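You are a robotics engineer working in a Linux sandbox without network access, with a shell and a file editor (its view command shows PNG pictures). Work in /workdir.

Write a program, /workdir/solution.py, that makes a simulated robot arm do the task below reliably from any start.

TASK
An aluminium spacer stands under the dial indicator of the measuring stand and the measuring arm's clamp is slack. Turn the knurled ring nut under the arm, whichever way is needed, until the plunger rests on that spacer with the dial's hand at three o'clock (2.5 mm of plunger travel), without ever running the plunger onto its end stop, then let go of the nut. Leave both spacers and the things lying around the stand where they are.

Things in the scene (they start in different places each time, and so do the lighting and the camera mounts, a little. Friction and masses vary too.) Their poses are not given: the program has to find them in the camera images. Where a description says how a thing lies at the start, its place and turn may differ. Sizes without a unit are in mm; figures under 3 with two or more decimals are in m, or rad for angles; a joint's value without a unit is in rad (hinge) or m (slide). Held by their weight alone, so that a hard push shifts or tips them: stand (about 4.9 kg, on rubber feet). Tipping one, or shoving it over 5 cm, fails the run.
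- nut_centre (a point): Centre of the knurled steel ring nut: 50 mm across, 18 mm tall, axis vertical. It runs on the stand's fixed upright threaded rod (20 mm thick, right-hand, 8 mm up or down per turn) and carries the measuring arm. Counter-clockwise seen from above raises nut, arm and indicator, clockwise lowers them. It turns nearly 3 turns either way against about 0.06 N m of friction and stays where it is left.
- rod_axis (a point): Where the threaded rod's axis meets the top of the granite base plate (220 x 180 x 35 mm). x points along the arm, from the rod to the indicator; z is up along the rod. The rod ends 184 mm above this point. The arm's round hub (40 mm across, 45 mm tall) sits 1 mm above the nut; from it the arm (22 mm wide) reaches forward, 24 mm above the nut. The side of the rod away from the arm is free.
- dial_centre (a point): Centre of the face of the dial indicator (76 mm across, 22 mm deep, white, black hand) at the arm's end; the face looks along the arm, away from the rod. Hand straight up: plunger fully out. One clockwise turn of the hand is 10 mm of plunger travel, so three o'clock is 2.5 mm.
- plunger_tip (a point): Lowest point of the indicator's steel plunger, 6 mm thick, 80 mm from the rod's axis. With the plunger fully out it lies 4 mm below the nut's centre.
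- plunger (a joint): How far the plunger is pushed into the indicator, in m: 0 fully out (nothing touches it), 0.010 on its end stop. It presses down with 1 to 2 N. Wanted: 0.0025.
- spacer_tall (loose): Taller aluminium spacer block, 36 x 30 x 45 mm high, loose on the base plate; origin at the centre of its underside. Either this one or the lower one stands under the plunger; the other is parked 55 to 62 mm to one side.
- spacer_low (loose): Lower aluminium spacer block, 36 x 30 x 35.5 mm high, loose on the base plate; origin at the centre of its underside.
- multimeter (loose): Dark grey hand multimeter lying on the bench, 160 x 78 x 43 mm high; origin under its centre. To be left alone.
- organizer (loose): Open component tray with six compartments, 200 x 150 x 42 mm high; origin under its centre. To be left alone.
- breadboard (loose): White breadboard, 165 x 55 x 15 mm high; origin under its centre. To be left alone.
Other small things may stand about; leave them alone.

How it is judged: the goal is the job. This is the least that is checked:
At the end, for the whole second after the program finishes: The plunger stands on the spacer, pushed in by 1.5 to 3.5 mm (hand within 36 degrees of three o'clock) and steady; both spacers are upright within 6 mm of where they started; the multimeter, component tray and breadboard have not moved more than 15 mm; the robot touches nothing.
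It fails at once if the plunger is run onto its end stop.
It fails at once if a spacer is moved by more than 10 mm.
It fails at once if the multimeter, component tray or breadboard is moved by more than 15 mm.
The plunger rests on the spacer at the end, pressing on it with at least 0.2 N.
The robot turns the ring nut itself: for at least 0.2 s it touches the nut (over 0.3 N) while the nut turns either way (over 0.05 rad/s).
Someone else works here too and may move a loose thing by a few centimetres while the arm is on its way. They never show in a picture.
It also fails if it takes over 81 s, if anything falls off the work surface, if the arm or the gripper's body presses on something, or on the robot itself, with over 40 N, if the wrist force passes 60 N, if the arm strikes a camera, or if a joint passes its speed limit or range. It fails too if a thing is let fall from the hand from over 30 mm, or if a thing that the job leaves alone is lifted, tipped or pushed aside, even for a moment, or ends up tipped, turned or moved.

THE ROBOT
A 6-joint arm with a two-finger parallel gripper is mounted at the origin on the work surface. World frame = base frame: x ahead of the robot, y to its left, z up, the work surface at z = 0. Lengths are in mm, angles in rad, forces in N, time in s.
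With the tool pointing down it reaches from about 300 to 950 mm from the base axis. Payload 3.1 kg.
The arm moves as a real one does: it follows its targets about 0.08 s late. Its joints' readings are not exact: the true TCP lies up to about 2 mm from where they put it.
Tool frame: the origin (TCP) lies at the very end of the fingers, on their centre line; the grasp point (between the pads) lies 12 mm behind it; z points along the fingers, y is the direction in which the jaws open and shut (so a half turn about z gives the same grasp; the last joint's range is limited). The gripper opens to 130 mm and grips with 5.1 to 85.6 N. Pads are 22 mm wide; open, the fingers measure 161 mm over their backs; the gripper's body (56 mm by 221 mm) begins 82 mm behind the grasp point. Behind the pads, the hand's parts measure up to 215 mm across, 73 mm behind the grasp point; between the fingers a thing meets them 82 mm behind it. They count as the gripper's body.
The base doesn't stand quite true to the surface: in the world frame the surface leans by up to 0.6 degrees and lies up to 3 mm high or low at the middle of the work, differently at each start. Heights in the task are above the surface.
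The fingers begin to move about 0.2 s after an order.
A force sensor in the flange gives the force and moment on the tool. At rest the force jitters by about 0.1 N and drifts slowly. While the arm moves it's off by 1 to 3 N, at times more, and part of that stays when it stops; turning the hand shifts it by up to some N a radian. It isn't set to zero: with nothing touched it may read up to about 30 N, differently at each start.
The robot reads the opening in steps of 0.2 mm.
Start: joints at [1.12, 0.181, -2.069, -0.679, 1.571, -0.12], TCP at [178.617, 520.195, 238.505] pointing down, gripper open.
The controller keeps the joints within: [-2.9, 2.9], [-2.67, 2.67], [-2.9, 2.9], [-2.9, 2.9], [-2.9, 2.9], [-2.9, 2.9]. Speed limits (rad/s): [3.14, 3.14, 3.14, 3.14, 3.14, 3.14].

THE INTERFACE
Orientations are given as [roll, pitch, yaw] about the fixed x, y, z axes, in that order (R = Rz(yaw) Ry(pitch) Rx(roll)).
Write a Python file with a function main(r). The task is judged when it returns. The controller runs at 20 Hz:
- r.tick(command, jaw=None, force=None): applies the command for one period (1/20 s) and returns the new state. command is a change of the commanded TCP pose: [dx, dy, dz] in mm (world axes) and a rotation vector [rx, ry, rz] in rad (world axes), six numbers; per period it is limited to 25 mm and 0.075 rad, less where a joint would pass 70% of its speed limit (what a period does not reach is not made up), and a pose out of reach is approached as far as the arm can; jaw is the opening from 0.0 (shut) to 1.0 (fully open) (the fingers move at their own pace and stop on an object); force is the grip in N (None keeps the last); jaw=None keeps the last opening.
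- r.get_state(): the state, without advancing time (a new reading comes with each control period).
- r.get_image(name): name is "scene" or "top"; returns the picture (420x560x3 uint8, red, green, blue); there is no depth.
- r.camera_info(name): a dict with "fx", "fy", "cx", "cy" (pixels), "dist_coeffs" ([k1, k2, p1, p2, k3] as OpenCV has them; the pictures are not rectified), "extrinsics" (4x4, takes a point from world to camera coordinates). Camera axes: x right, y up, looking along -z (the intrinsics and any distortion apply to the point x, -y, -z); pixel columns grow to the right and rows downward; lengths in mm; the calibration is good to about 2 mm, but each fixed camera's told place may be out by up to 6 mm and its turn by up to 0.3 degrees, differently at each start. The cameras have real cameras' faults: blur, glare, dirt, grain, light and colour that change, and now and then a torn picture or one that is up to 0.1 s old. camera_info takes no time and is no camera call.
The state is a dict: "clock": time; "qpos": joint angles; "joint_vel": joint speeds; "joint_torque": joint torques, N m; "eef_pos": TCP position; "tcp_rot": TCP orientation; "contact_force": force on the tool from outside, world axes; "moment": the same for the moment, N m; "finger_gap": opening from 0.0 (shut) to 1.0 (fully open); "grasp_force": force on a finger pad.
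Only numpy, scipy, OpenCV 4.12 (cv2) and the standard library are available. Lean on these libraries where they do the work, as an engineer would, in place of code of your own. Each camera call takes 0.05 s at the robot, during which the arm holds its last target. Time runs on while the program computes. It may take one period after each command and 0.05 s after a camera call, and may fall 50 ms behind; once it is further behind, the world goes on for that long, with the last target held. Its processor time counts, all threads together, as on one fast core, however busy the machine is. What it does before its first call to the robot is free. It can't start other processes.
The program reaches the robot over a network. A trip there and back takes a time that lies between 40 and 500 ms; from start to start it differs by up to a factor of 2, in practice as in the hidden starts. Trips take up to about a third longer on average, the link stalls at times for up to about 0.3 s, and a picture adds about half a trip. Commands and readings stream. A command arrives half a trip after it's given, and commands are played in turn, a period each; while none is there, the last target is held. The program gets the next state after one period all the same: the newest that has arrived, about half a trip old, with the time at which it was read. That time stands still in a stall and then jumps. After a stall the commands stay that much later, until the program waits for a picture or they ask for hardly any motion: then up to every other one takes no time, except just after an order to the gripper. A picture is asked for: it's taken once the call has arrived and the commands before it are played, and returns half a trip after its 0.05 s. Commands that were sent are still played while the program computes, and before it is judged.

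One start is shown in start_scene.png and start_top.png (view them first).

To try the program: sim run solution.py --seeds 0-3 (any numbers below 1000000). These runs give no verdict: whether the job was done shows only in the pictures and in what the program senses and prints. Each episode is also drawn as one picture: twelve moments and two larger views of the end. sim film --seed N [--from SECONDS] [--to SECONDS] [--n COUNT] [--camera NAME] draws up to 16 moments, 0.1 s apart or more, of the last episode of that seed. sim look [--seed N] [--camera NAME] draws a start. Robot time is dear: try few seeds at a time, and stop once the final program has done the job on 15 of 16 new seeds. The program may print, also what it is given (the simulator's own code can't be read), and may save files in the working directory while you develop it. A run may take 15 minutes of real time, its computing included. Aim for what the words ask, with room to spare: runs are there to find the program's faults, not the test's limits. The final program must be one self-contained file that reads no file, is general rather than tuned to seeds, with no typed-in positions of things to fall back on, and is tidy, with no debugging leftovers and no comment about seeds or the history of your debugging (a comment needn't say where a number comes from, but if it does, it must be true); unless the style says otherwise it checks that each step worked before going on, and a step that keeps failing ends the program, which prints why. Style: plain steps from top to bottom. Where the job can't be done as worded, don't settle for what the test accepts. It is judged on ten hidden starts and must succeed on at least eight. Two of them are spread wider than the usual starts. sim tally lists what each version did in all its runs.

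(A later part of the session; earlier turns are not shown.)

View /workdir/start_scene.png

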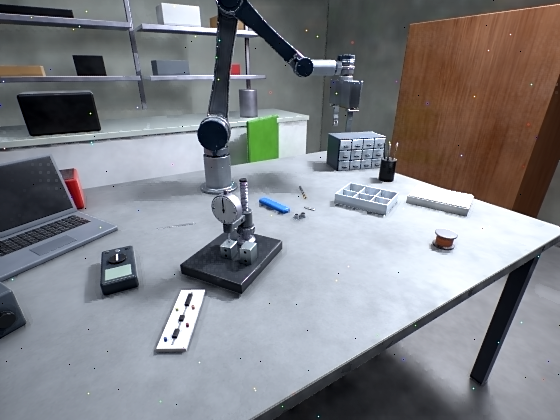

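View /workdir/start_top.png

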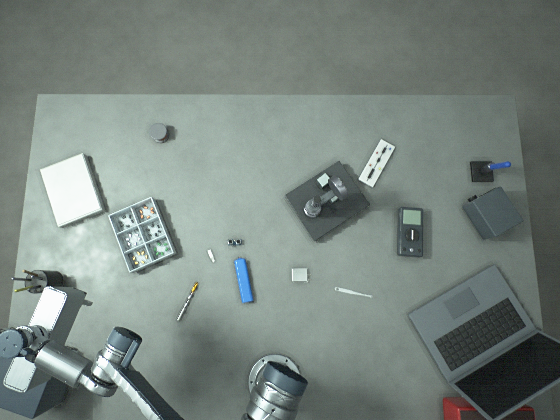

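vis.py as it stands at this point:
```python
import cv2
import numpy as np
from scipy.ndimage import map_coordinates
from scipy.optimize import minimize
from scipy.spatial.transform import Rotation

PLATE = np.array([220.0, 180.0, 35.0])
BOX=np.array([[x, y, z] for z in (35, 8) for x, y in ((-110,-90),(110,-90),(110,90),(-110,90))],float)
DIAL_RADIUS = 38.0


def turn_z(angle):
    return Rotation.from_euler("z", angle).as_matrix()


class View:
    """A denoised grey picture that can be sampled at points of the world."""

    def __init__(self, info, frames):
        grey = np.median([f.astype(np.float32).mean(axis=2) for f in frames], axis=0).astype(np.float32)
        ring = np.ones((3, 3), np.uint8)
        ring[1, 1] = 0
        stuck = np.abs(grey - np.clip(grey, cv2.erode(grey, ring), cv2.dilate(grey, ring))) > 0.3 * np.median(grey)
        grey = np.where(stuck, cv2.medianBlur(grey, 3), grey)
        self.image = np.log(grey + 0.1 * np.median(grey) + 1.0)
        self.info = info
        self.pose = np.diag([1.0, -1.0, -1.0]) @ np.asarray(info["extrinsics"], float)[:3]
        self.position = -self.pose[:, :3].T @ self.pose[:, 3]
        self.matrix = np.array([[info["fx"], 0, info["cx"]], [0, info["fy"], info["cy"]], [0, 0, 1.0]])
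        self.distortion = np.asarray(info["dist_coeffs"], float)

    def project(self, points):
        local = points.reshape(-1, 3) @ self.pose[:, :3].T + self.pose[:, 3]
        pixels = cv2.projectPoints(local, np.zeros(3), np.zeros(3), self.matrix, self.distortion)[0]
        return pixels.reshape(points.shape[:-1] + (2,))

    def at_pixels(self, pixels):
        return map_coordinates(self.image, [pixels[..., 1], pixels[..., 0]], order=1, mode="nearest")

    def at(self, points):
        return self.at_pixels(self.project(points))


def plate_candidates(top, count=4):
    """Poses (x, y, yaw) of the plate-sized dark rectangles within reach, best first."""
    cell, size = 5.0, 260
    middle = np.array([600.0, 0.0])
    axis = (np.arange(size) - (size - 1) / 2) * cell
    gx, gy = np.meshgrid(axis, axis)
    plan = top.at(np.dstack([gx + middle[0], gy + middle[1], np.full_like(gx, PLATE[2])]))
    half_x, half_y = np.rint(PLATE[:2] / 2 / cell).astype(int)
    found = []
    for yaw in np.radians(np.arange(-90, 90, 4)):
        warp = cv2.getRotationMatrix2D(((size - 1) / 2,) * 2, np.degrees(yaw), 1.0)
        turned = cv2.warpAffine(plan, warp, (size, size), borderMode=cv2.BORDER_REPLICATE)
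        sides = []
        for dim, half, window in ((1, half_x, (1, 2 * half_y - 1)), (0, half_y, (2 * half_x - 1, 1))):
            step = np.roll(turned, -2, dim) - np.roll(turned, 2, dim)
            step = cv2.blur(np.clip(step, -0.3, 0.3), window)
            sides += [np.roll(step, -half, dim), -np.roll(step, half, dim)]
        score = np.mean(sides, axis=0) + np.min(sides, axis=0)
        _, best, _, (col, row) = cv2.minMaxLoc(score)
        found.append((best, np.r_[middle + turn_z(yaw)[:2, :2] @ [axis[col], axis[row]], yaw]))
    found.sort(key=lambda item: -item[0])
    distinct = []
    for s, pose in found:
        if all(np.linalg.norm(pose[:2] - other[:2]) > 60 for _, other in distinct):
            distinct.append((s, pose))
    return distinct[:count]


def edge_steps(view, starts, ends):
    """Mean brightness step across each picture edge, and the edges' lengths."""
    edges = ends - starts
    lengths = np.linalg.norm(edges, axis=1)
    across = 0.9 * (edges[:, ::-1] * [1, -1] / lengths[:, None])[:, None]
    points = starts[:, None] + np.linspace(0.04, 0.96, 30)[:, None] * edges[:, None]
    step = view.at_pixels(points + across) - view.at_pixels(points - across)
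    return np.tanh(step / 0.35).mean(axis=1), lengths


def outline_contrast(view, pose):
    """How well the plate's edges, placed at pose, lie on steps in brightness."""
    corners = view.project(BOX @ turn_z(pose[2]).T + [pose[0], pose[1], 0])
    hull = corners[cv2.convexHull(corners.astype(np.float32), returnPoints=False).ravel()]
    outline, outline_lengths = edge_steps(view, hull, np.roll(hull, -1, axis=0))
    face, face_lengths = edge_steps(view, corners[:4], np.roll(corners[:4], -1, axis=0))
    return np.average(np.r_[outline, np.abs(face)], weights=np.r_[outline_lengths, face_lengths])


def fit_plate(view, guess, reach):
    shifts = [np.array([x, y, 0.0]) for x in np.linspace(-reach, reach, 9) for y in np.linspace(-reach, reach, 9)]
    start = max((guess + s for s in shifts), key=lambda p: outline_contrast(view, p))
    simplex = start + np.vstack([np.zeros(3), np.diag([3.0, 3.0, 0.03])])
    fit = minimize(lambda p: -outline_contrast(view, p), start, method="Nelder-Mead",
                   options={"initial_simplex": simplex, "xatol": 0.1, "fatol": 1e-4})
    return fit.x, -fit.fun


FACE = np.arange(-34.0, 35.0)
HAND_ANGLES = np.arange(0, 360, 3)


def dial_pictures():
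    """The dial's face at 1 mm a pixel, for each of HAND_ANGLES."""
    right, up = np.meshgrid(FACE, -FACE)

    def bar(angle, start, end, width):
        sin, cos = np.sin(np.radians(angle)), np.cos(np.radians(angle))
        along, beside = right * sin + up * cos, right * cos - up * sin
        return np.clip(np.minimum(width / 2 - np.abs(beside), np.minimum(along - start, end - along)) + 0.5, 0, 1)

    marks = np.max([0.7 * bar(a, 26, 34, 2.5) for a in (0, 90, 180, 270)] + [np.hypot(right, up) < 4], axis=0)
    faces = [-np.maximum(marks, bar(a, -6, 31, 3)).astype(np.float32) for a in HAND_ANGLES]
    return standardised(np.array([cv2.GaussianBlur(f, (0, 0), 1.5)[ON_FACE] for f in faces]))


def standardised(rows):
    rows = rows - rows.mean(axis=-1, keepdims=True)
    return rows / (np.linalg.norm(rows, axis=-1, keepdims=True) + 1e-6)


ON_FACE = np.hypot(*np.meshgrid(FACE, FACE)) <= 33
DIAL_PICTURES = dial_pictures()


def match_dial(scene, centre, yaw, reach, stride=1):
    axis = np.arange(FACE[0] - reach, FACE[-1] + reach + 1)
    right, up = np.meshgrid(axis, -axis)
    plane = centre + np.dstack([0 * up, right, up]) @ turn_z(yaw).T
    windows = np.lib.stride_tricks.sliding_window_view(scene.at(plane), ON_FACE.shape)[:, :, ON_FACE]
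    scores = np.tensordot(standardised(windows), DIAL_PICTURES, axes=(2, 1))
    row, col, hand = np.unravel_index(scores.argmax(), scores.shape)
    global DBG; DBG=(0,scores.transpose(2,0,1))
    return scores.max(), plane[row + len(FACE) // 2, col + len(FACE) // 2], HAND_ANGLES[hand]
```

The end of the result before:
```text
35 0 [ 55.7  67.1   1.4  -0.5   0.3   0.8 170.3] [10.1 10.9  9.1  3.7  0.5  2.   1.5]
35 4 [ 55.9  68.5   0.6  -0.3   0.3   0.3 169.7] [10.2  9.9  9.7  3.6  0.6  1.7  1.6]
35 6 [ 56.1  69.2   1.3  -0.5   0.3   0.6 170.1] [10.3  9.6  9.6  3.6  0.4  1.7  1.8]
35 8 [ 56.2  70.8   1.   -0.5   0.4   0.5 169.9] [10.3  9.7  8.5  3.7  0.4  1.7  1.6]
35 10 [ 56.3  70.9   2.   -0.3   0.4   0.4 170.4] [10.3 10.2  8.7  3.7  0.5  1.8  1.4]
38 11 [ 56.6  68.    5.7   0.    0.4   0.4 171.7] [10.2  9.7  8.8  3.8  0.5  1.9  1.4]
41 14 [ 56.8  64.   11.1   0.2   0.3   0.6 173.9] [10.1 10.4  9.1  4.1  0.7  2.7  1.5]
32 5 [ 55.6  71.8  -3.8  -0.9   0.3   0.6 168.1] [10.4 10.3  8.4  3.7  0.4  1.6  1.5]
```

```bash
cd /workdir; sed -i 's/for z in (35, 8)/for z in (35, 9)/' vis.py; cat > exp_tail.py <<'E'

import pickle,time
def main(r):
    cv2.setNumThreads(1)
    LOG=[];IM=[]
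    look=lambda n,k:View(r.camera_info(n),[r.get_image(n) for _ in range(k)])
    top,sc=look('top',3),look('scene',3)
    R=[]
    for s0,c in plate_candidates(top):
        p,s=fit_plate(top,c,8); q,s2=fit_plate(sc,p,20)
        m=match_dial(sc,np.array([31,0,170])@turn_z(p[2]).T+[q[0],q[1],0],p[2],12)
        R.append((m[0],p,q,m))
    _,p,q,m=max(R,key=lambda a:a[0]); print(p,q,m)
    pose=0.7*p+0.3*q; yaw=pose[2]
    nut=np.r_[pose[:2],0]+turn_z(yaw)@[-60,0,m[1][2]-92]
    S={}
    def tick(c=np.zeros(6),tag='',**k):
        s=r.tick(list(c),**k); LOG.append((tag,dict(s),S.get('p'))); return s
    for i in range(4): s=tick()
    S['p']=np.array(s['eef_pos']);S['R']=Rotation.from_euler('xyz',s['tcp_rot'])
    def go(p,R,tag,**k):
        c=np.r_[p-S['p'],(R*S['R'].inv()).as_rotvec()];S['p']=p;S['R']=R
        return tick(c,tag,**k)
    def hand(c,sw,back=0):
        R=Rotation.from_euler('xyz',[np.pi,-np.pi/4,yaw+sw]); return c+R.apply([0,0,12-back]),R
    def path(f,T,tag):
        n=int(T*20)
        for i in range(1,n+1): go(*f(.5-.5*np.cos(np.pi*i/n)),tag)
    def line(p,R,T,tag):
        p0,R0=S['p'],S['R'];w=(R*R0.inv()).as_rotvec()
        path(lambda u:(p0+u*(p-p0),Rotation.from_rotvec(u*w)*R0),T,tag)
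    def wait(T,tag,**k):
        for i in range(int(T*20)): s=tick(tag=tag,**k)
        return s
    P,Rr=hand(nut,0,90)
    line(np.r_[P[:2],280],Rr,3.5,'over'); line(P,Rr,1.2,'down'); wait(.5,'w',jaw=100/130)
    line(*hand(nut,0),1.5,'in'); wait(.6,'w0'); IM.append(r.get_image('scene'))
    prev=0
    for sw in (0,.55,-.55):
        if sw!=prev: path(lambda u:hand(nut,prev+u*(sw-prev)),1.3,'swing')
        prev=sw
        s0=wait(.6,'pre'); s=wait(1.6,'close',jaw=0.3,force=10)
        y=S['R'].apply([0,1,0]); f=(np.array(s['contact_force'])-s0['contact_force'])@y
        d=np.sign(f)*max(s['finger_gap']*130-50,0)/2
        print(sw,f,s['finger_gap']*130,d)
        nut=nut+d*y; line(*hand(nut,sw),.5,'shift'); wait(.8,'held'); IM.append(r.get_image('scene'))
        wait(.8,'open',jaw=74/130)
    wait(.5,'x')
    pickle.dump((LOG,IM,nut,yaw),open('data/exp.pkl','wb'))
E
cat vis.py exp_tail.py > exp.py; sim run exp.py --seeds 3
cat > pl.py <<'E'
import pickle,numpy as np
from scipy.spatial.transform import Rotation
np.set_printoptions(precision=2,suppress=True,linewidth=200)
L,IM,nut,yaw=pickle.load(open('data/exp.pkl','rb'))
for i,(t,s,p) in enumerate(L):
    if (i%2==0 and t in('close','shift','held','open')) or i%6==0 or i<4:
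        R=Rotation.from_euler('xyz',s['tcp_rot'])
        print('%5s %.2f'%(t,s['clock']),s['eef_pos']-(p if p is not None else 0),'F',s['contact_force'],'Fy %.1f'%R.inv().apply(s['contact_force'])[1],'M',s['moment'],'g %.1f %.1f'%(s['finger_gap']*130,s['grasp_force']),s['qpos'] if i%12==0 else '')
E
python3 pl.py
```

```text
seed 3: ran (26.8 s, 0.62 s of it while the program computed)
  peaks (forces smoothed over 0.04 s; joint_speed as a share of its limit): {'wrist_N': 6.91, 'joint_speed': 0.48}
  printed:
    [ 6.45894423e+02  4.64159951e+01 -4.28096921e-01] [ 6.52779881e+02  4.48581939e+01 -4.20174191e-01] (np.float32(0.89117545), array([680.98236202,  31.98884726, 170.        ]), np.int64(357))
    0 -0.15125823437105743 49.53520478601013 -0.0
    0.55 0.06309872106589633 49.53520478601013 0.0
    -0.55 -6.134537947473942 49.53520478601013 -0.0
seed 3 drawn, picture: /workdir/pics/film_15_3.png
1 run
      1.41 [178.67 517.46 233.96] F [ 2.67 -0.12  0.3 ] Fy 2.6 M [ 0.01 -0.03 -0.01] g 130.0 0.0 [ 1.12  0.18 -2.07 -0.68  1.57 -0.12]
      1.46 [178.67 517.46 233.96] F [ 2.44 -0.07  0.5 ] Fy 2.3 M [ 0.01 -0.03 -0.01] g 130.0 0.0 
      1.51 [178.68 517.47 233.96] F [ 2.47 -0.26  0.37] Fy 2.4 M [-0.   -0.03 -0.02] g 130.0 0.0 
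      1.56 [178.67 517.46 233.96] F [ 2.42 -0.11  0.51] Fy 2.3 M [ 0.   -0.03 -0.03] g 130.0 0.0 
 over 1.71 [-1.65  1.91 -0.21] F [2.55 0.08 0.33] Fy 2.4 M [ 0.   -0.03 -0.02] g 130.0 0.0 
 over 2.01 [-8.33 11.07  2.38] F [ 1.7   1.33 -0.23] Fy 1.1 M [ 0.01  0.01 -0.01] g 130.0 0.0 [ 1.11  0.17 -2.09 -0.7   1.56 -0.1 ]
 over 2.31 [-12.53  16.93   2.88] F [ 3.47  0.03 -0.32] Fy 3.1 M [-0.01  0.07 -0.02] g 130.0 0.0 
 over 2.61 [-16.5   21.8    2.54] F [ 2.59  0.2  -0.75] Fy 2.0 M [-0.04  0.14 -0.02] g 130.0 0.0 [ 1.    0.09 -2.24 -0.87  1.48  0.01]
 over 2.91 [-19.55  25.4    2.25] F [ 1.26 -0.09 -1.84] Fy 0.7 M [-0.06  0.27 -0.02] g 130.0 0.0 
 over 3.21 [-21.23  27.35   2.13] F [ 2.11 -1.85  0.96] Fy 2.8 M [-0.03  0.38 -0.01] g 130.0 0.0 [ 0.8   0.03 -2.44 -1.17  1.35  0.16]
 over 3.51 [-21.34  27.39   3.63] F [ 1.76 -0.25  2.59] Fy 1.3 M [-0.02  0.53 -0.02] g 130.0 0.0 
 over 3.81 [-19.8   25.41   3.86] F [ 3.98 -0.07  1.67] Fy 0.8 M [ 0.06  0.62 -0.02] g 130.0 0.0 [ 0.55  0.12 -2.57 -1.58  1.23  0.3 ]
 over 4.11 [-17.23  21.67   3.96] F [ 3.2  -2.16  2.01] Fy 2.1 M [ 0.14  0.67 -0.01] g 130.0 0.0 
 over 4.41 [-14.51  16.36   3.23] F [ 2.76 -1.61  1.2 ] Fy 1.0 M [ 0.22  0.74 -0.02] g 130.0 0.0 [ 0.35  0.29 -2.56 -1.89  1.15  0.43]
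 over 4.71 [-8.41 11.34  3.75] F [ 2.66 -1.52  1.52] Fy 0.5 M [ 0.28  0.76 -0.02] g 130.0 0.0 
 over 5.01 [-2.45  5.38  4.22] F [ 2.47 -2.61  1.49] Fy 1.4 M [ 0.32  0.76 -0.01] g 130.0 0.0 [ 0.26  0.38 -2.5  -1.98  1.11  0.51]
 down 5.31 [ 1.05  3.3  17.39] F [ 2.76 -2.7   2.82] Fy 1.3 M [0.3  0.69 0.  ] g 130.0 0.0 
 down 5.61 [ 1.09  4.38 29.54] F [ 2.6  -3.24  2.61] Fy 1.9 M [ 0.32  0.77 -0.02] g 130.0 0.0 [ 0.26  0.53 -2.53 -2.16  1.1   0.51]
 down 5.91 [ 1.09  4.26 27.36] F [-0.62 -2.1   1.29] Fy 2.2 M [ 0.36  0.8  -0.02] g 130.0 0.0 
 down 6.21 [-0.09  2.67 11.64] F [ 1.43 -4.09  2.05] Fy 3.1 M [ 0.34  0.81 -0.04] g 130.0 0.0 [ 0.26  0.9  -2.54 -2.54  1.1   0.51]
    w 6.51 [-0.02  2.71  4.57] F [ 2.07 -2.36  2.4 ] Fy 1.3 M [ 0.33  0.77 -0.03] g 130.0 0.0 
   in 6.81 [-0.18  2.79  4.76] F [ 1.92 -1.87  2.64] Fy 0.9 M [ 0.34  0.78 -0.01] g 100.2 0.0 [ 0.26  0.93 -2.54 -2.57  1.1   0.51]
   in 7.11 [-4.63  6.3   9.66] F [ 1.58 -1.5   1.77] Fy 0.7 M [0.42 0.8  0.04] g 100.0 0.0 
   in 7.41 [-7.53  6.3  12.62] F [ 2.2  -1.89  0.3 ] Fy 0.8 M [0.37 0.79 0.01] g 100.0 0.0 [ 0.23  0.98 -2.49 -2.58  1.12  0.49]
   in 7.71 [-12.25   8.28  17.74] F [ 1.45 -2.73  1.86] Fy 1.9 M [ 0.34  0.77 -0.01] g 100.0 0.0 
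   in 8.01 [-8.2   5.32 14.18] F [ 1.84 -2.74  2.17] Fy 1.7 M [ 0.35  0.77 -0.01] g 100.0 0.0 [ 0.18  1.06 -2.39 -2.58  1.15  0.45]
   w0 8.31 [-1.6   3.16  6.56] F [ 1.53 -2.84  2.31] Fy 2.0 M [ 0.34  0.77 -0.02] g 100.0 0.0 
   w0 8.61 [-0.04  2.73  4.67] F [ 1.58 -2.58  1.14] Fy 1.7 M [ 0.34  0.78 -0.02] g 100.0 0.0 [ 0.17  1.09 -2.35 -2.57  1.16  0.44]
  pre 9.07 [-0.05  2.73  4.58] F [ 1.49 -1.93  1.32] Fy 1.1 M [ 0.34  0.78 -0.01] g 100.0 0.0 
  pre 9.37 [-0.05  2.73  4.57] F [ 1.2  -2.09  1.51] Fy 1.4 M [ 0.34  0.79 -0.02] g 100.0 0.0 [ 0.17  1.09 -2.35 -2.57  1.16  0.44]
close 9.67 [-0.05  2.73  4.57] F [ 1.41 -2.12  1.59] Fy 1.4 M [ 0.35  0.79 -0.01] g 100.0 0.0 
close 9.77 [-0.05  2.73  4.57] F [ 1.51 -2.13  1.78] Fy 1.3 M [ 0.34  0.78 -0.02] g 100.0 0.0 
close 9.87 [-0.05  2.72  4.57] F [ 1.18 -2.02  1.52] Fy 1.4 M [ 0.34  0.79 -0.01] g 100.0 0.0 
close 9.97 [-0.05  2.73  4.57] F [ 1.55 -2.37  1.33] Fy 1.5 M [ 0.35  0.78 -0.01] g 83.7 0.0 [ 0.17  1.09 -2.35 -2.57  1.16  0.44]
close 10.07 [-0.05  2.73  4.57] F [ 1.53 -2.02  1.45] Fy 1.2 M [ 0.35  0.78 -0.01] g 55.5 0.0 
close 10.17 [0.95 4.95 4.46] F [2.05 1.83 4.13] Fy -2.5 M [1.17 0.54 0.74] g 49.5 10.0 
close 10.27 [0.93 5.06 4.51] F [ 3.42 -2.68  0.86] Fy 1.1 M [0.64 0.6  0.22] g 49.5 10.0 
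close 10.37 [0.92 5.08 4.51] F [ 3.23 -3.15  0.12] Fy 1.6 M [0.49 0.6  0.09] g 49.5 10.0 
close 10.47 [0.92 5.08 4.52] F [ 3.2  -2.88  0.39] Fy 1.3 M [0.53 0.64 0.13] g 49.5 10.0 
close 10.57 [0.92 5.08 4.51] F [ 3.25 -2.8   0.38] Fy 1.2 M [0.53 0.64 0.13] g 49.5 10.0 [ 0.17  1.09 -2.34 -2.57  1.16  0.44]
close 10.67 [0.92 5.08 4.51] F [ 3.38 -3.19  0.44] Fy 1.5 M [0.52 0.63 0.13] g 49.5 10.0 
close 10.77 [0.92 5.08 4.51] F [ 3.41 -2.99  0.46] Fy 1.3 M [0.51 0.63 0.13] g 49.5 10.0 
close 10.87 [0.92 5.08 4.51] F [ 3.31 -3.03  0.04] Fy 1.4 M [0.52 0.63 0.12] g 49.5 10.0 
close 10.97 [0.92 5.08 4.52] F [ 3.32 -2.87  0.39] Fy 1.3 M [0.51 0.63 0.12] g 49.5 10.0 
close 11.07 [0.92 5.08 4.51] F [ 3.32 -2.93  0.28] Fy 1.3 M [0.52 0.63 0.12] g 49.5 10.0 
close 11.17 [0.93 5.08 4.52] F [ 3.42 -2.86  0.46] Fy 1.2 M [0.53 0.62 0.13] g 49.5 10.0 [ 0.17  1.09 -2.34 -2.57  1.16  0.44]
shift 11.27 [0.92 5.09 4.51] F [ 3.19 -2.99  0.37] Fy 1.4 M [0.52 0.63 0.12] g 49.5 10.0 
shift 11.37 [0.92 5.08 4.51] F [ 3.28 -2.71  0.6 ] Fy 1.1 M [0.52 0.63 0.14] g 49.5 10.0 
shift 11.47 [0.92 5.08 4.51] F [ 3.21 -2.7   0.33] Fy 1.2 M [0.53 0.63 0.12] g 49.5 10.0 
shift 11.57 [0.92 5.08 4.51] F [ 3.07 -2.86  0.33] Fy 1.4 M [0.51 0.63 0.12] g 49.5 10.0 
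shift 11.67 [0.92 5.08 4.51] F [ 3.36 -2.83  0.23] Fy 1.2 M [0.51 0.62 0.12] g 49.5 10.0 
 held 11.77 [0.92 5.09 4.51] F [ 3.26 -3.11  0.32] Fy 1.5 M [0.52 0.62 0.12] g 49.5 10.0 [ 0.17  1.09 -2.34 -2.57  1.16  0.44]
 held 11.87 [0.93 5.08 4.51] F [ 3.27 -3.16  0.18] Fy 1.5 M [0.53 0.63 0.13] g 49.5 10.0 
 held 11.97 [0.92 5.08 4.51] F [ 3.19 -3.04  0.32] Fy 1.5 M [0.53 0.63 0.13] g 49.5 10.0 
 held 12.07 [0.93 5.08 4.51] F [ 3.23 -2.99  0.25] Fy 1.4 M [0.52 0.63 0.12] g 49.5 10.0 
 held 12.17 [0.92 5.08 4.51] F [ 3.45 -3.16  0.15] Fy 1.5 M [0.52 0.63 0.13] g 49.5 10.0 
 held 12.27 [0.92 5.08 4.51] F [ 2.95 -2.86  0.4 ] Fy 1.4 M [0.52 0.63 0.13] g 49.5 10.0 
 held 12.37 [0.92 5.09 4.51] F [ 3.29 -3.03  0.45] Fy 1.4 M [0.52 0.63 0.12] g 49.5 10.0 [ 0.17  1.09 -2.34 -2.57  1.16  0.44]
 held 12.47 [0.92 5.09 4.51] F [ 3.26 -3.14  0.35] Fy 1.5 M [0.52 0.63 0.12] g 49.5 10.0 
 open 12.70 [0.92 5.08 4.51] F [ 3.08 -2.93  0.26] Fy 1.4 M [0.52 0.63 0.13] g 49.5 10.0 
 open 12.80 [0.93 5.08 4.52] F [ 3.39 -2.8   0.16] Fy 1.2 M [0.53 0.63 0.12] g 49.5 10.0 
 open 12.90 [0.92 5.09 4.52] F [ 3.31 -2.69  0.15] Fy 1.1 M [0.53 0.63 0.13] g 49.5 10.0 
 open 12.99 [-0.34  4.79  3.92] F [-1.02 -3.39  0.84] Fy 3.5 M [ 0.27  0.99 -0.17] g 65.4 0.0 
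 open 13.10 [-0.19  4.87  4.  ] F [ 2.27 -2.59  1.96] Fy 1.4 M [ 0.33  0.72 -0.01] g 73.2 0.0 [ 0.17  1.09 -2.35 -2.57  1.16  0.44]
 open 13.20 [-0.18  4.84  4.04] F [ 2.38 -2.78  2.46] Fy 1.6 M [ 0.3   0.7  -0.01] g 73.8 0.0 
 open 13.30 [-0.26  4.83  3.96] F [ 1.05 -2.9   1.05] Fy 2.2 M [ 0.34  0.84 -0.03] g 74.1 0.0 
 open 13.40 [-0.22  4.84  3.99] F [ 2.23 -2.55  1.29] Fy 1.4 M [ 0.35  0.78 -0.  ] g 74.1 0.0 
swing 13.70 [-0.01  4.23  4.02] F [ 1.88 -2.33  1.67] Fy 1.4 M [0.34 0.8  0.  ] g 74.1 0.0 [ 0.17  1.1  -2.35 -2.58  1.17  0.43]
swing 14.00 [0.43 2.84 4.41] F [ 1.59 -1.64  1.95] Fy 1.1 M [ 0.25  0.81 -0.01] g 74.1 0.0 
swing 14.30 [2.48 2.51 5.21] F [ 1.99 -1.67  1.49] Fy 1.4 M [ 0.08  0.88 -0.03] g 74.1 0.0 [ 0.06  1.14 -2.37 -2.73  1.44  0.12]
swing 14.60 [ 2.79 -0.68  5.16] F [ 2.21 -2.11  1.37] Fy 2.2 M [-0.05  0.86 -0.02] g 74.1 0.0 
  pre 14.90 [1.34 1.03 4.77] F [ 1.82 -2.41  1.25] Fy 2.6 M [-0.11  0.85 -0.03] g 74.1 0.0 [-0.03  1.15 -2.39 -2.76  1.68 -0.11]
  pre 15.20 [0.18 2.07 4.3 ] F [ 2.63 -2.67  1.79] Fy 3.0 M [-0.12  0.85 -0.03] g 74.1 0.0 
close 15.40 [0.   2.17 4.22] F [ 2.53 -2.44  1.72] Fy 2.7 M [-0.13  0.84 -0.04] g 74.1 0.0 
close 15.50 [-0.05  2.31  4.2 ] F [ 2.98 -2.23  1.56] Fy 2.6 M [-0.12  0.85 -0.04] g 74.1 0.0 [-0.03  1.15 -2.39 -2.76  1.68 -0.11]
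close 15.60 [-0.1   2.52  4.2 ] F [ 2.71 -2.09  1.31] Fy 2.4 M [-0.12  0.85 -0.03] g 74.1 0.0 
close 15.70 [-0.12  2.63  4.19] F [ 3.36 -2.44  1.7 ] Fy 2.8 M [-0.12  0.85 -0.03] g 61.9 0.0 
close 15.80 [-0.43  5.51  4.21] F [ 7.34 -1.41  0.37] Fy 2.3 M [-0.03  0.4  -0.01] g 49.5 10.0 
close 15.90 [-0.41  5.52  4.22] F [ 5.25 -1.68 -0.23] Fy 2.3 M [-0.06  0.65  0.02] g 49.5 10.0 
close 16.00 [-0.41  5.52  4.22] F [ 6.48 -2.    0.02] Fy 2.8 M [-0.03  0.63  0.02] g 49.5 10.0 
close 16.10 [-0.42  5.53  4.21] F [ 6.86 -2.03 -0.27] Fy 2.9 M [-0.04  0.5  -0.  ] g 49.5 10.0 [-0.03  1.15 -2.39 -2.76  1.69 -0.11]
close 16.20 [-0.42  5.53  4.22] F [ 6.48 -2.14  0.18] Fy 3.0 M [-0.03  0.52  0.01] g 49.5 10.0 
close 16.30 [-0.43  5.53  4.21] F [ 6.96 -2.17  0.56] Fy 3.0 M [-0.02  0.48  0.  ] g 49.5 10.0 
close 16.40 [-0.43  5.53  4.21] F [ 6.49 -2.38 -0.01] Fy 3.2 M [-0.03  0.53  0.01] g 49.5 10.0 
close 16.50 [-0.42  5.53  4.24] F [ 6.58 -2.14 -0.9 ] Fy 3.0 M [-0.03  0.69  0.02] g 49.5 10.0 
close 16.60 [-0.42  5.53  4.24] F [ 6.34 -1.91 -1.41] Fy 2.7 M [-0.03  0.71  0.03] g 49.5 10.0 
close 16.70 [-0.42  5.53  4.24] F [ 6.6  -2.04 -0.99] Fy 2.9 M [-0.03  0.7   0.02] g 49.5 10.0 [-0.03  1.15 -2.39 -2.76  1.68 -0.11]
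close 16.80 [-0.42  5.53  4.24] F [ 6.71 -2.04 -1.49] Fy 2.9 M [-0.04  0.71  0.02] g 49.5 10.0 
close 16.90 [-0.42  5.53  4.24] F [ 6.69 -2.15 -1.17] Fy 3.0 M [-0.03  0.71  0.02] g 49.5 10.0 
shift 17.00 [-0.42  5.53  4.24] F [ 6.5 -2.  -1. ] Fy 2.8 M [-0.03  0.7   0.02] g 49.5 10.0 
shift 17.10 [-0.42  5.53  4.23] F [ 6.56 -2.19 -1.34] Fy 3.0 M [-0.04  0.7   0.02] g 49.5 10.0 
shift 17.20 [-0.42  5.53  4.24] F [ 6.6  -1.79 -1.09] Fy 2.6 M [-0.04  0.7   0.02] g 49.5 10.0 
shift 17.30 [-0.43  5.53  4.24] F [ 6.56 -2.08 -1.03] Fy 2.9 M [-0.04  0.7   0.02] g 49.5 10.0 [-0.03  1.15 -2.39 -2.76  1.68 -0.11]
shift 17.40 [-0.42  5.53  4.23] F [ 6.23 -2.02 -1.49] Fy 2.8 M [-0.03  0.7   0.02] g 49.5 10.0 
 held 17.50 [-0.42  5.53  4.24] F [ 6.44 -1.98 -1.14] Fy 2.8 M [-0.04  0.7   0.03] g 49.5 10.0 
 held 17.60 [-0.42  5.53  4.24] F [ 6.68 -1.94 -1.12] Fy 2.8 M [-0.03  0.7   0.03] g 49.5 10.0 
 held 17.70 [-0.42  5.53  4.24] F [ 6.66 -1.94 -1.3 ] Fy 2.8 M [-0.03  0.7   0.03] g 49.5 10.0 
 held 17.80 [-0.42  5.53  4.24] F [ 6.41 -1.93 -1.06] Fy 2.7 M [-0.04  0.7   0.03] g 49.5 10.0 
 held 17.90 [-0.42  5.53  4.24] F [ 6.5  -2.21 -1.1 ] Fy 3.0 M [-0.03  0.71  0.02] g 49.5 10.0 [-0.03  1.15 -2.39 -2.76  1.68 -0.11]
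 held 18.00 [-0.42  5.53  4.24] F [ 6.67 -1.93 -1.19] Fy 2.8 M [-0.04  0.71  0.02] g 49.5 10.0 
 held 18.10 [-0.42  5.53  4.24] F [ 6.44 -2.04 -1.21] Fy 2.9 M [-0.04  0.7   0.02] g 49.5 10.0 
 held 18.20 [-0.42  5.53  4.24] F [ 6.57 -1.89 -0.93] Fy 2.7 M [-0.04  0.7   0.02] g 49.5 10.0 
 open 18.46 [-0.43  5.53  4.24] F [ 6.66 -1.89 -1.18] Fy 2.7 M [-0.04  0.71  0.03] g 49.5 10.0 
 open 18.56 [-0.42  5.53  4.24] F [ 6.6  -1.93 -1.24] Fy 2.8 M [-0.03  0.71  0.02] g 49.5 10.0 
 open 18.66 [-0.42  5.53  4.23] F [ 6.7  -2.06 -1.2 ] Fy 2.9 M [-0.04  0.7   0.02] g 49.5 10.0 [-0.03  1.15 -2.39 -2.76  1.68 -0.11]
 open 18.76 [-0.37  4.93  4.5 ] F [ 2.75 -2.06  1.36] Fy 2.4 M [-0.12  0.85 -0.03] g 65.4 0.0 
 open 18.86 [-0.35  4.93  4.58] F [ 2.74 -1.73  1.53] Fy 2.1 M [-0.12  0.85 -0.02] g 72.9 0.0 
 open 18.96 [-0.34  4.93  4.59] F [ 2.64 -1.97  1.76] Fy 2.3 M [-0.12  0.84 -0.02] g 73.8 0.0 
 open 19.06 [-0.34  4.92  4.6 ] F [ 2.77 -2.34  1.78] Fy 2.7 M [-0.12  0.84 -0.03] g 74.1 0.0 
 open 19.16 [-0.34  4.92  4.6 ] F [ 2.63 -2.09  1.43] Fy 2.4 M [-0.12  0.85 -0.04] g 74.1 0.0 
swing 19.26 [-0.35  4.95  4.6 ] F [ 2.51 -2.09  1.79] Fy 2.4 M [-0.13  0.84 -0.04] g 74.1 0.0 [-0.03  1.15 -2.39 -2.76  1.68 -0.11]
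swing 19.56 [-0.81  2.46  4.34] F [ 3.97 -1.87  1.24] Fy 2.0 M [-0.07  0.86 -0.04] g 74.1 0.0 
swing 19.86 [-0.34  4.45  4.2 ] F [ 3.13 -2.47  2.05] Fy 1.6 M [ 0.19  0.83 -0.02] g 74.1 0.0 [ 0.11  1.13 -2.37 -2.68  1.32  0.26]
swing 20.16 [-2.28  5.93  2.48] F [ 1.41 -2.66  1.03] Fy 1.3 M [0.5  0.67 0.01] g 74.1 0.0 
swing 20.46 [-2.98  4.98  2.72] F [ 2.27 -3.13  0.81] Fy 0.1 M [0.69 0.51 0.01] g 74.1 0.0 [ 0.27  0.92 -2.29 -1.99  0.85  1.06]
  pre 20.76 [-2.23  3.88  3.31] F [ 0.59 -3.4   1.41] Fy 1.4 M [ 0.7   0.48 -0.  ] g 74.1 0.0 
  pre 21.06 [-0.57  3.55  4.24] F [ 1.16 -2.59  1.08] Fy 0.5 M [0.71 0.48 0.01] g 74.1 0.0 [ 0.28  0.89 -2.27 -1.9   0.83  1.13]
close 21.16 [-0.36  3.24  4.35] F [ 1.05 -2.74  1.46] Fy 0.7 M [0.7  0.49 0.01] g 74.1 0.0 
close 21.26 [-0.23  3.01  4.41] F [ 0.76 -2.63  1.76] Fy 0.8 M [0.69 0.48 0.  ] g 74.1 0.0 
close 21.36 [-0.15  2.85  4.45] F [ 0.98 -2.61  1.88] Fy 0.7 M [0.7  0.48 0.01] g 74.1 0.0 
close 21.46 [-0.11  2.77  4.47] F [ 1.27 -3.06  1.98] Fy 0.7 M [0.7  0.48 0.01] g 57.8 0.0 
close 21.56 [0.66 3.53 4.54] F [6.25 0.31 0.56] Fy -5.3 M [ 1.25 -0.25  0.91] g 49.5 10.0 
close 21.66 [0.68 3.52 4.54] F [5.94 0.04 0.13] Fy -4.9 M [ 1.35 -0.14  0.92] g 49.5 10.0 [ 0.28  0.89 -2.27 -1.9   0.83  1.13]
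close 21.76 [0.67 3.53 4.53] F [6.26 0.26 0.23] Fy -5.3 M [ 1.35 -0.13  0.92] g 49.5 10.0 
close 21.86 [0.67 3.54 4.53] F [6.5  0.36 0.19] Fy -5.6 M [ 1.33 -0.15  0.92] g 49.5 10.0 
close 21.96 [0.67 3.54 4.54] F [6.22 0.08 0.03] Fy -5.2 M [ 1.32 -0.16  0.93] g 49.5 10.0 
close 22.06 [0.66 3.54 4.53] F [6.21 0.2  0.13] Fy -5.2 M [ 1.32 -0.15  0.92] g 49.5 10.0 
close 22.16 [0.67 3.54 4.53] F [6.29 0.26 0.12] Fy -5.3 M [ 1.33 -0.16  0.94] g 49.5 10.0 
close 22.26 [0.67 3.53 4.53] F [6.38 0.33 0.39] Fy -5.5 M [ 1.33 -0.16  0.92] g 49.5 10.0 [ 0.28  0.89 -2.27 -1.9   0.83  1.13]
close 22.36 [0.67 3.53 4.53] F [6.22 0.3  0.36] Fy -5.3 M [ 1.31 -0.16  0.92] g 49.5 10.0 
close 22.46 [0.67 3.54 4.54] F [6.21 0.63 0.32] Fy -5.5 M [ 1.32 -0.16  0.93] g 49.5 10.0 
close 22.56 [0.67 3.54 4.54] F [6.46 0.24 0.51] Fy -5.5 M [ 1.33 -0.17  0.92] g 49.5 10.0 
close 22.66 [0.67 3.54 4.54] F [6.42 0.36 0.31] Fy -5.5 M [ 1.32 -0.16  0.92] g 49.5 10.0 
shift 22.76 [0.67 3.54 4.54] F [6.55 0.36 0.46] Fy -5.6 M [ 1.32 -0.16  0.92] g 49.5 10.0 
shift 22.86 [0.67 3.53 4.53] F [6.62 0.28 0.25] Fy -5.6 M [ 1.32 -0.16  0.93] g 49.5 10.0 [ 0.28  0.89 -2.27 -1.9   0.83  1.13]
shift 22.96 [0.67 3.53 4.54] F [6.35 0.3  0.48] Fy -5.4 M [ 1.32 -0.16  0.92] g 49.5 10.0 
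shift 23.06 [0.67 3.53 4.54] F [6.55 0.47 0.31] Fy -5.7 M [ 1.32 -0.15  0.93] g 49.5 10.0 
shift 23.16 [0.67 3.53 4.54] F [6.45 0.32 0.29] Fy -5.5 M [ 1.32 -0.16  0.92] g 49.5 10.0 
 held 23.26 [0.67 3.54 4.54] F [6.45 0.28 0.57] Fy -5.5 M [ 1.32 -0.17  0.92] g 49.5 10.0 
 held 23.36 [0.67 3.54 4.54] F [6.74 0.37 0.35] Fy -5.8 M [ 1.33 -0.16  0.92] g 49.5 10.0 
 held 23.46 [0.67 3.53 4.53] F [6.68 0.31 0.47] Fy -5.7 M [ 1.33 -0.16  0.93] g 49.5 10.0 [ 0.28  0.89 -2.27 -1.9   0.83  1.13]
 held 23.56 [0.67 3.54 4.54] F [6.46 0.64 0.55] Fy -5.7 M [ 1.31 -0.16  0.93] g 49.5 10.0 
 held 23.66 [0.67 3.54 4.54] F [6.62 0.27 0.53] Fy -5.6 M [ 1.33 -0.16  0.92] g 49.5 10.0 
 held 23.76 [0.67 3.53 4.53] F [6.55 0.57 0.21] Fy -5.7 M [ 1.32 -0.16  0.93] g 49.5 10.0 
 held 23.86 [0.67 3.54 4.53] F [6.68 0.68 0.2 ] Fy -5.9 M [ 1.31 -0.15  0.93] g 49.5 10.0 
 held 23.96 [0.67 3.53 4.54] F [6.46 0.26 0.34] Fy -5.5 M [ 1.32 -0.16  0.93] g 49.5 10.0 
 open 24.19 [0.66 3.53 4.53] F [6.63 0.51 0.37] Fy -5.8 M [ 1.32 -0.17  0.92] g 49.5 10.0 [ 0.28  0.89 -2.27 -1.9   0.83  1.13]
 open 24.29 [0.67 3.53 4.54] F [6.24 0.45 0.28] Fy -5.4 M [ 1.33 -0.16  0.92] g 49.5 10.0 
 open 24.39 [0.67 3.53 4.53] F [6.7  0.62 0.28] Fy -5.9 M [ 1.32 -0.16  0.92] g 49.5 10.0 
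 open 24.49 [0.63 2.49 4.75] F [ 1.69 -2.81  1.88] Fy 0.2 M [0.7  0.46 0.04] g 65.4 0.0 
 open 24.59 [0.71 1.66 4.72] F [ 2.06 -2.28  1.91] Fy -0.4 M [0.73 0.45 0.04] g 72.9 0.0 
 open 24.69 [0.76 1.22 4.76] F [ 1.52 -2.3   1.82] Fy 0.0 M [0.7  0.46 0.03] g 73.8 0.0 
 open 24.79 [0.75 1.25 4.76] F [ 0.75 -2.65  1.47] Fy 0.9 M [ 0.7   0.49 -0.  ] g 74.1 0.0 [ 0.28  0.89 -2.27 -1.9   0.82  1.13]
 open 24.89 [0.73 1.25 4.74] F [ 0.8  -2.54  0.91] Fy 0.8 M [0.7  0.49 0.  ] g 74.1 0.0 
    x 25.09 [0.75 1.25 4.76] F [ 1.05 -2.28  1.39] Fy 0.4 M [ 0.7   0.48 -0.  ] g 74.1 0.0 
    x 25.39 [0.74 1.25 4.75] F [ 0.93 -2.08  1.31] Fy 0.4 M [0.7  0.48 0.  ] g 74.1 0.0 [ 0.28  0.89 -2.27 -1.9   0.82  1.13]
```

View /workdir/pics/film_15_3.png

```bash
cd /workdir; cat > kin.py <<'E'
import pickle,numpy as np
from scipy.spatial.transform import Rotation as Ro
from scipy.optimize import least_squares
np.set_printoptions(precision=3,suppress=True,linewidth=200)
L,IM,nut,yaw=pickle.load(open('data/exp.pkl','rb'))
Q=np.array([s['qpos'] for _,s,_ in L]);P=np.array([s['eef_pos'] for _,s,_ in L]);R=Ro.from_euler('xyz',[s['tcp_rot'] for _,s,_ in L])
# product of exponentials, about the first logged pose
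def fk(x,Q):
    Q=np.atleast_2d(Q)-Q0;p=np.tile(P[0],(len(Q),1));r=Ro.from_quat(np.tile(R[0].as_quat(),(len(Q),1)))
    for j in range(5,-1,-1):
        w=x[6*j:6*j+3]/np.linalg.norm(x[6*j:6*j+3]);c=x[6*j+3:6*j+6]*100
        t=Ro.from_rotvec(Q[:,j,None]*w);p=t.apply(p-c)+c;r=t*r
    return p,r
Q0=Q[0]
a=Q0[0];t=np.array([-np.sin(a),np.cos(a),0]);u=np.array([np.cos(a),np.sin(a),0])
best=None
for s5 in(1,-1):
  x0=np.r_[0,0,1,0,0,0, t,0,0,2, -t,u*1+[0,0,7], t,u*4+[0,0,5], s5*u,P[0]/100+[0,0,3], 0,0,-1,P[0]/100]
  def res(x):
    p,r=fk(x,Q[::3]);return np.r_[(p-P[::3]).ravel(),300*(r*R[::3].inv()).as_rotvec().ravel(),.01*(x-x0)]
  f=least_squares(res,x0,max_nfev=60)
  if best is None or f.cost<best.cost:best=f
X=best.x
if __name__=='__main__':
  print(best.cost);B=np.array([u,t,[0,0,1]])
  for j in range(6):print(B@X[6*j:6*j+3],B@X[6*j+3:6*j+6]*100)
  print(B@P[0])
  def ik(p,r):
    def e(q):
        a,b=fk(X,q);return np.r_[a[0]-p,300*(b*r.inv()).as_rotvec()[0]]
    return least_squares(e,[.1,.9,-2.3,-2.3,1.5,0]).x
  for tilt in(45,38,32,25):
    for rr in(430,480,540,640):
      for back in (0,60):
        o=[]
        for yw in(-1.3,-.6,0,.6):
            r=Ro.from_euler('xyz',[np.pi,-np.radians(tilt),yw]);o.append(ik(np.array([rr,0,72])+r.apply([0,0,12-back]),r))
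        o=np.array(o);print(tilt,rr,back,'q2',o[:,1].max().round(2),'q3',o[:,2],'q4',o[:,3],'q6',o[:,5])
E
python3 kin.py
```

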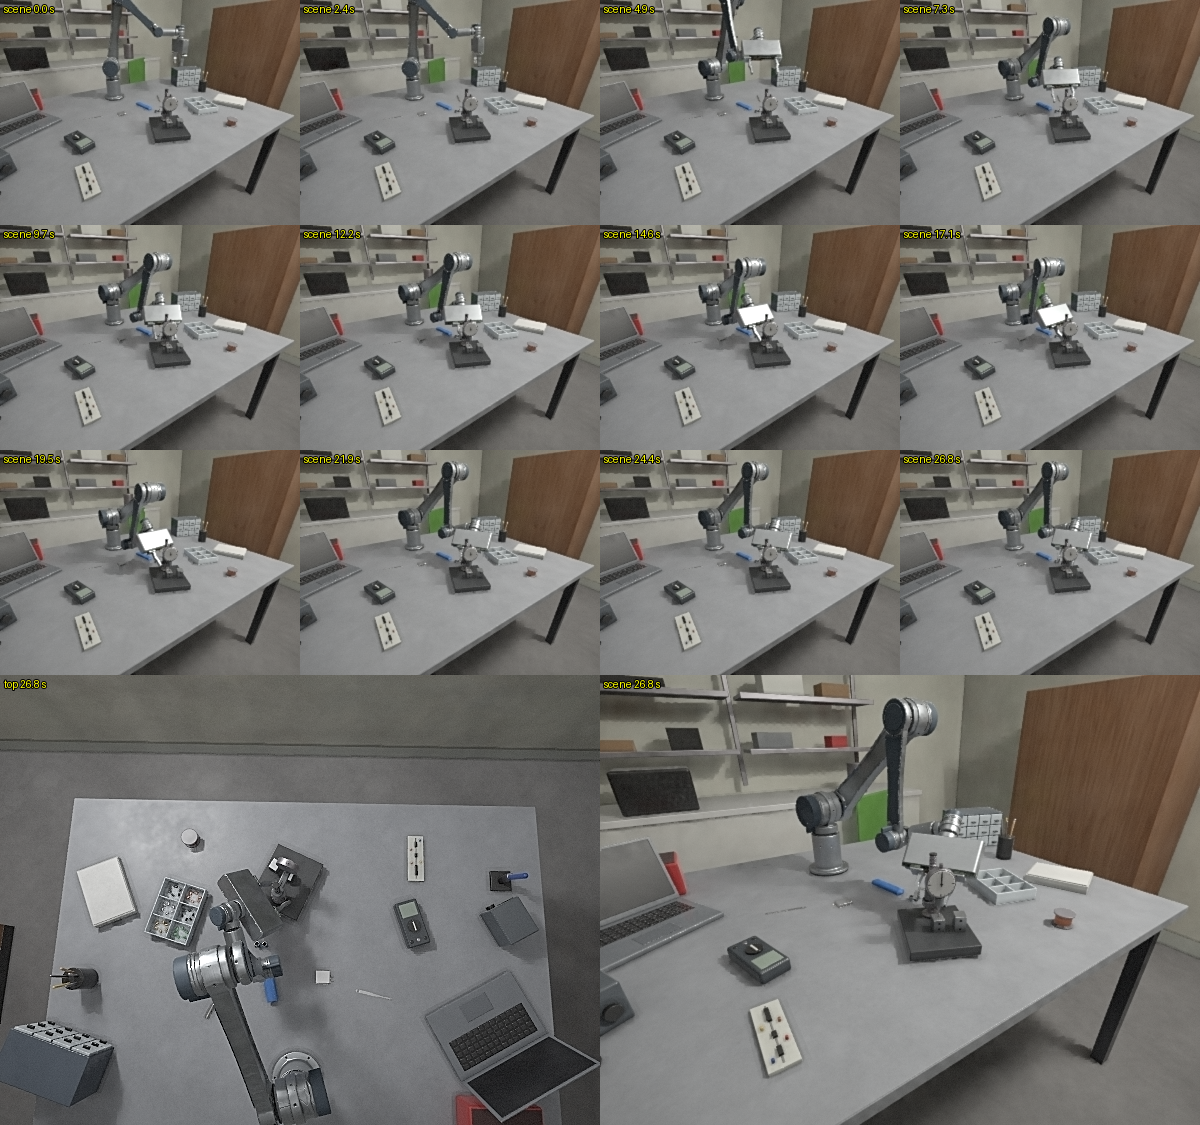

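```text
3.613065253822161e-05
[ 0. -0.  1.] [ 0.  0. -0.]
[-0.  1.  0.] [  0.     0.   240.78]
[ 0. -1. -0.] [ 86.256   0.    702.156]
[-0.  1.  0.] [356.097   0.    480.591]
[ 1.     0.    -0.011] [542.926  65.92  478.622]
[-0.011 -0.002 -1.   ] [543.509  65.491 233.963]
[543.509  65.491 233.963]
45 430 0 q2 1.72 q3 [-2.675 -2.766 -2.802 -2.918] q4 [-1.984 -3.371 -3.725 -3.35 ] q6 [ 1.515  0.529 -0.179 -0.972]
45 430 60 q2 2.46 q3 [-2.638 -2.961 -3.142 -3.142] q4 [-1.561 -3.644 -4.793 -3.585] q6 [ 1.659  0.619 -0.215 -1.123]
45 480 0 q2 1.46 q3 [-2.535 -2.64  -2.681 -2.741] q4 [-1.832 -3.045 -3.345 -2.917] q6 [ 1.479  0.517 -0.15  -0.889]
45 480 60 q2 1.61 q3 [-2.512 -2.792 -2.882 -2.916] q4 [-1.496 -3.124 -3.688 -2.965] q6 [ 1.609  0.592 -0.174 -1.021]
45 540 0 q2 1.27 q3 [-2.369 -2.486 -2.53  -2.56 ] q4 [-1.683 -2.754 -3.009 -2.617] q6 [ 1.446  0.507 -0.125 -0.818]
45 540 60 q2 1.26 q3 [-2.357 -2.62  -2.704 -2.7  ] q4 [-1.415 -2.768 -3.172 -2.574] q6 [ 1.561  0.569 -0.142 -0.921]
45 640 0 q2 1.13 q3 [-2.085 -2.219 -2.268 -2.272] q4 [-1.469 -2.396 -2.609 -2.283] q6 [ 1.405  0.496 -0.099 -0.739]
45 640 60 q2 1.05 q3 [-2.085 -2.344 -2.426 -2.398] q4 [-1.27  -2.387 -2.682 -2.239] q6 [ 1.501  0.544 -0.108 -0.813]
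38 430 0 q2 1.62 q3 [-2.681 -2.821 -2.87  -2.929] q4 [-1.967 -3.215 -3.573 -3.141] q6 [ 1.455  0.538 -0.184 -0.953]
38 430 60 q2 2.14 q3 [-2.645 -3.005 -3.142 -3.142] q4 [-1.581 -3.429 -4.375 -3.34 ] q6 [ 1.568  0.609 -0.191 -1.077]
38 480 0 q2 1.33 q3 [-2.539 -2.679 -2.726 -2.748] q4 [-1.804 -2.856 -3.137 -2.712] q6 [ 1.43   0.532 -0.156 -0.886]
38 480 60 q2 1.39 q3 [-2.516 -2.808 -2.915 -2.874] q4 [-1.499 -2.854 -3.381 -2.631] q6 [ 1.532  0.592 -0.176 -0.985]
38 540 0 q2 1.15 q3 [-2.371 -2.514 -2.561 -2.565] q4 [-1.647 -2.561 -2.792 -2.423] q6 [ 1.407  0.526 -0.132 -0.827]
38 540 60 q2 1.07 q3 [-2.358 -2.626 -2.713 -2.672] q4 [-1.405 -2.515 -2.864 -2.322] q6 [ 1.497  0.577 -0.146 -0.907]
38 640 0 q2 1.03 q3 [-2.086 -2.237 -2.285 -2.275] q4 [-1.426 -2.211 -2.402 -2.103] q6 [ 1.378  0.52  -0.105 -0.76 ]
38 640 60 q2 0.91 q3 [-2.082 -2.342 -2.421 -2.376] q4 [-1.246 -2.165 -2.417 -2.027] q6 [ 1.454  0.56  -0.114 -0.819]
32 430 0 q2 1.48 q3 [-2.682 -2.843 -2.902 -2.911] q4 [-1.934 -3.017 -3.356 -2.89 ] q6 [ 1.406  0.536 -0.185 -0.93 ]
32 430 60 q2 1.73 q3 [-2.645 -2.98  -3.142 -3.248] q4 [-1.572 -3.042 -3.835 -3.61 ] q6 [ 1.497  0.593 -0.192 -1.023]
32 480 0 q2 1.18 q3 [-2.538 -2.689 -2.739 -2.733] q4 [-1.767 -2.657 -2.904 -2.509] q6 [ 1.39   0.535 -0.158 -0.875]
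32 480 60 q2 1.11 q3 [-2.513 -2.788 -2.89  -2.819] q4 [-1.482 -2.565 -2.98  -2.338] q6 [ 1.47   0.583 -0.174 -0.951]
32 540 0 q2 1.03 q3 [-2.369 -2.518 -2.565 -2.551] q4 [-1.608 -2.373 -2.573 -2.244] q6 [ 1.374  0.534 -0.135 -0.825]
32 540 60 q2 0.89 q3 [-2.353 -2.605 -2.687 -2.63 ] q4 [-1.381 -2.275 -2.554 -2.101] q6 [ 1.445  0.575 -0.146 -0.888]
32 640 0 q2 0.94 q3 [-2.082 -2.235 -2.282 -2.26 ] q4 [-1.385 -2.041 -2.207 -1.943] q6 [ 1.354  0.532 -0.109 -0.768]
32 640 60 q2 0.8 q3 [-2.075 -2.319 -2.393 -2.339] q4 [-1.215 -1.964 -2.173 -1.844] q6 [ 1.414  0.565 -0.116 -0.815]
25 430 0 q2 1.23 q3 [-2.678 -2.835 -2.893 -2.865] q4 [-1.877 -2.712 -2.978 -2.561] q6 [ 1.351  0.526 -0.182 -0.898]
25 430 60 q2 1.14 q3 [-2.637 -2.904 -3.037 -2.907] q4 [-1.535 -2.516 -3.035 -2.256] q6 [ 1.418  0.566 -0.197 -0.962]
25 480 0 q2 1.0 q3 [-2.533 -2.676 -2.723 -2.698] q4 [-1.712 -2.389 -2.579 -2.257] q6 [ 1.342  0.53  -0.158 -0.854]
25 480 60 q2 0.79 q3 [-2.504 -2.734 -2.815 -2.742] q4 [-1.442 -2.209 -2.468 -2.025] q6 [ 1.402  0.565 -0.169 -0.908]
25 540 0 q2 0.88 q3 [-2.363 -2.501 -2.544 -2.518] q4 [-1.554 -2.136 -2.29  -2.028] q6 [ 1.334  0.533 -0.136 -0.815]
25 540 60 q2 0.69 q3 [-2.342 -2.556 -2.625 -2.565] q4 [-1.338 -1.988 -2.181 -1.852] q6 [ 1.387  0.564 -0.144 -0.859]
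25 640 0 q2 0.85 q3 [-2.074 -2.214 -2.256 -2.227] q4 [-1.332 -1.835 -1.965 -1.755] q6 [ 1.325  0.537 -0.111 -0.767]
25 640 60 q2 0.69 q3 [-2.062 -2.271 -2.334 -2.279] q4 [-1.17  -1.728 -1.882 -1.634] q6 [ 1.369  0.562 -0.116 -0.802]
```

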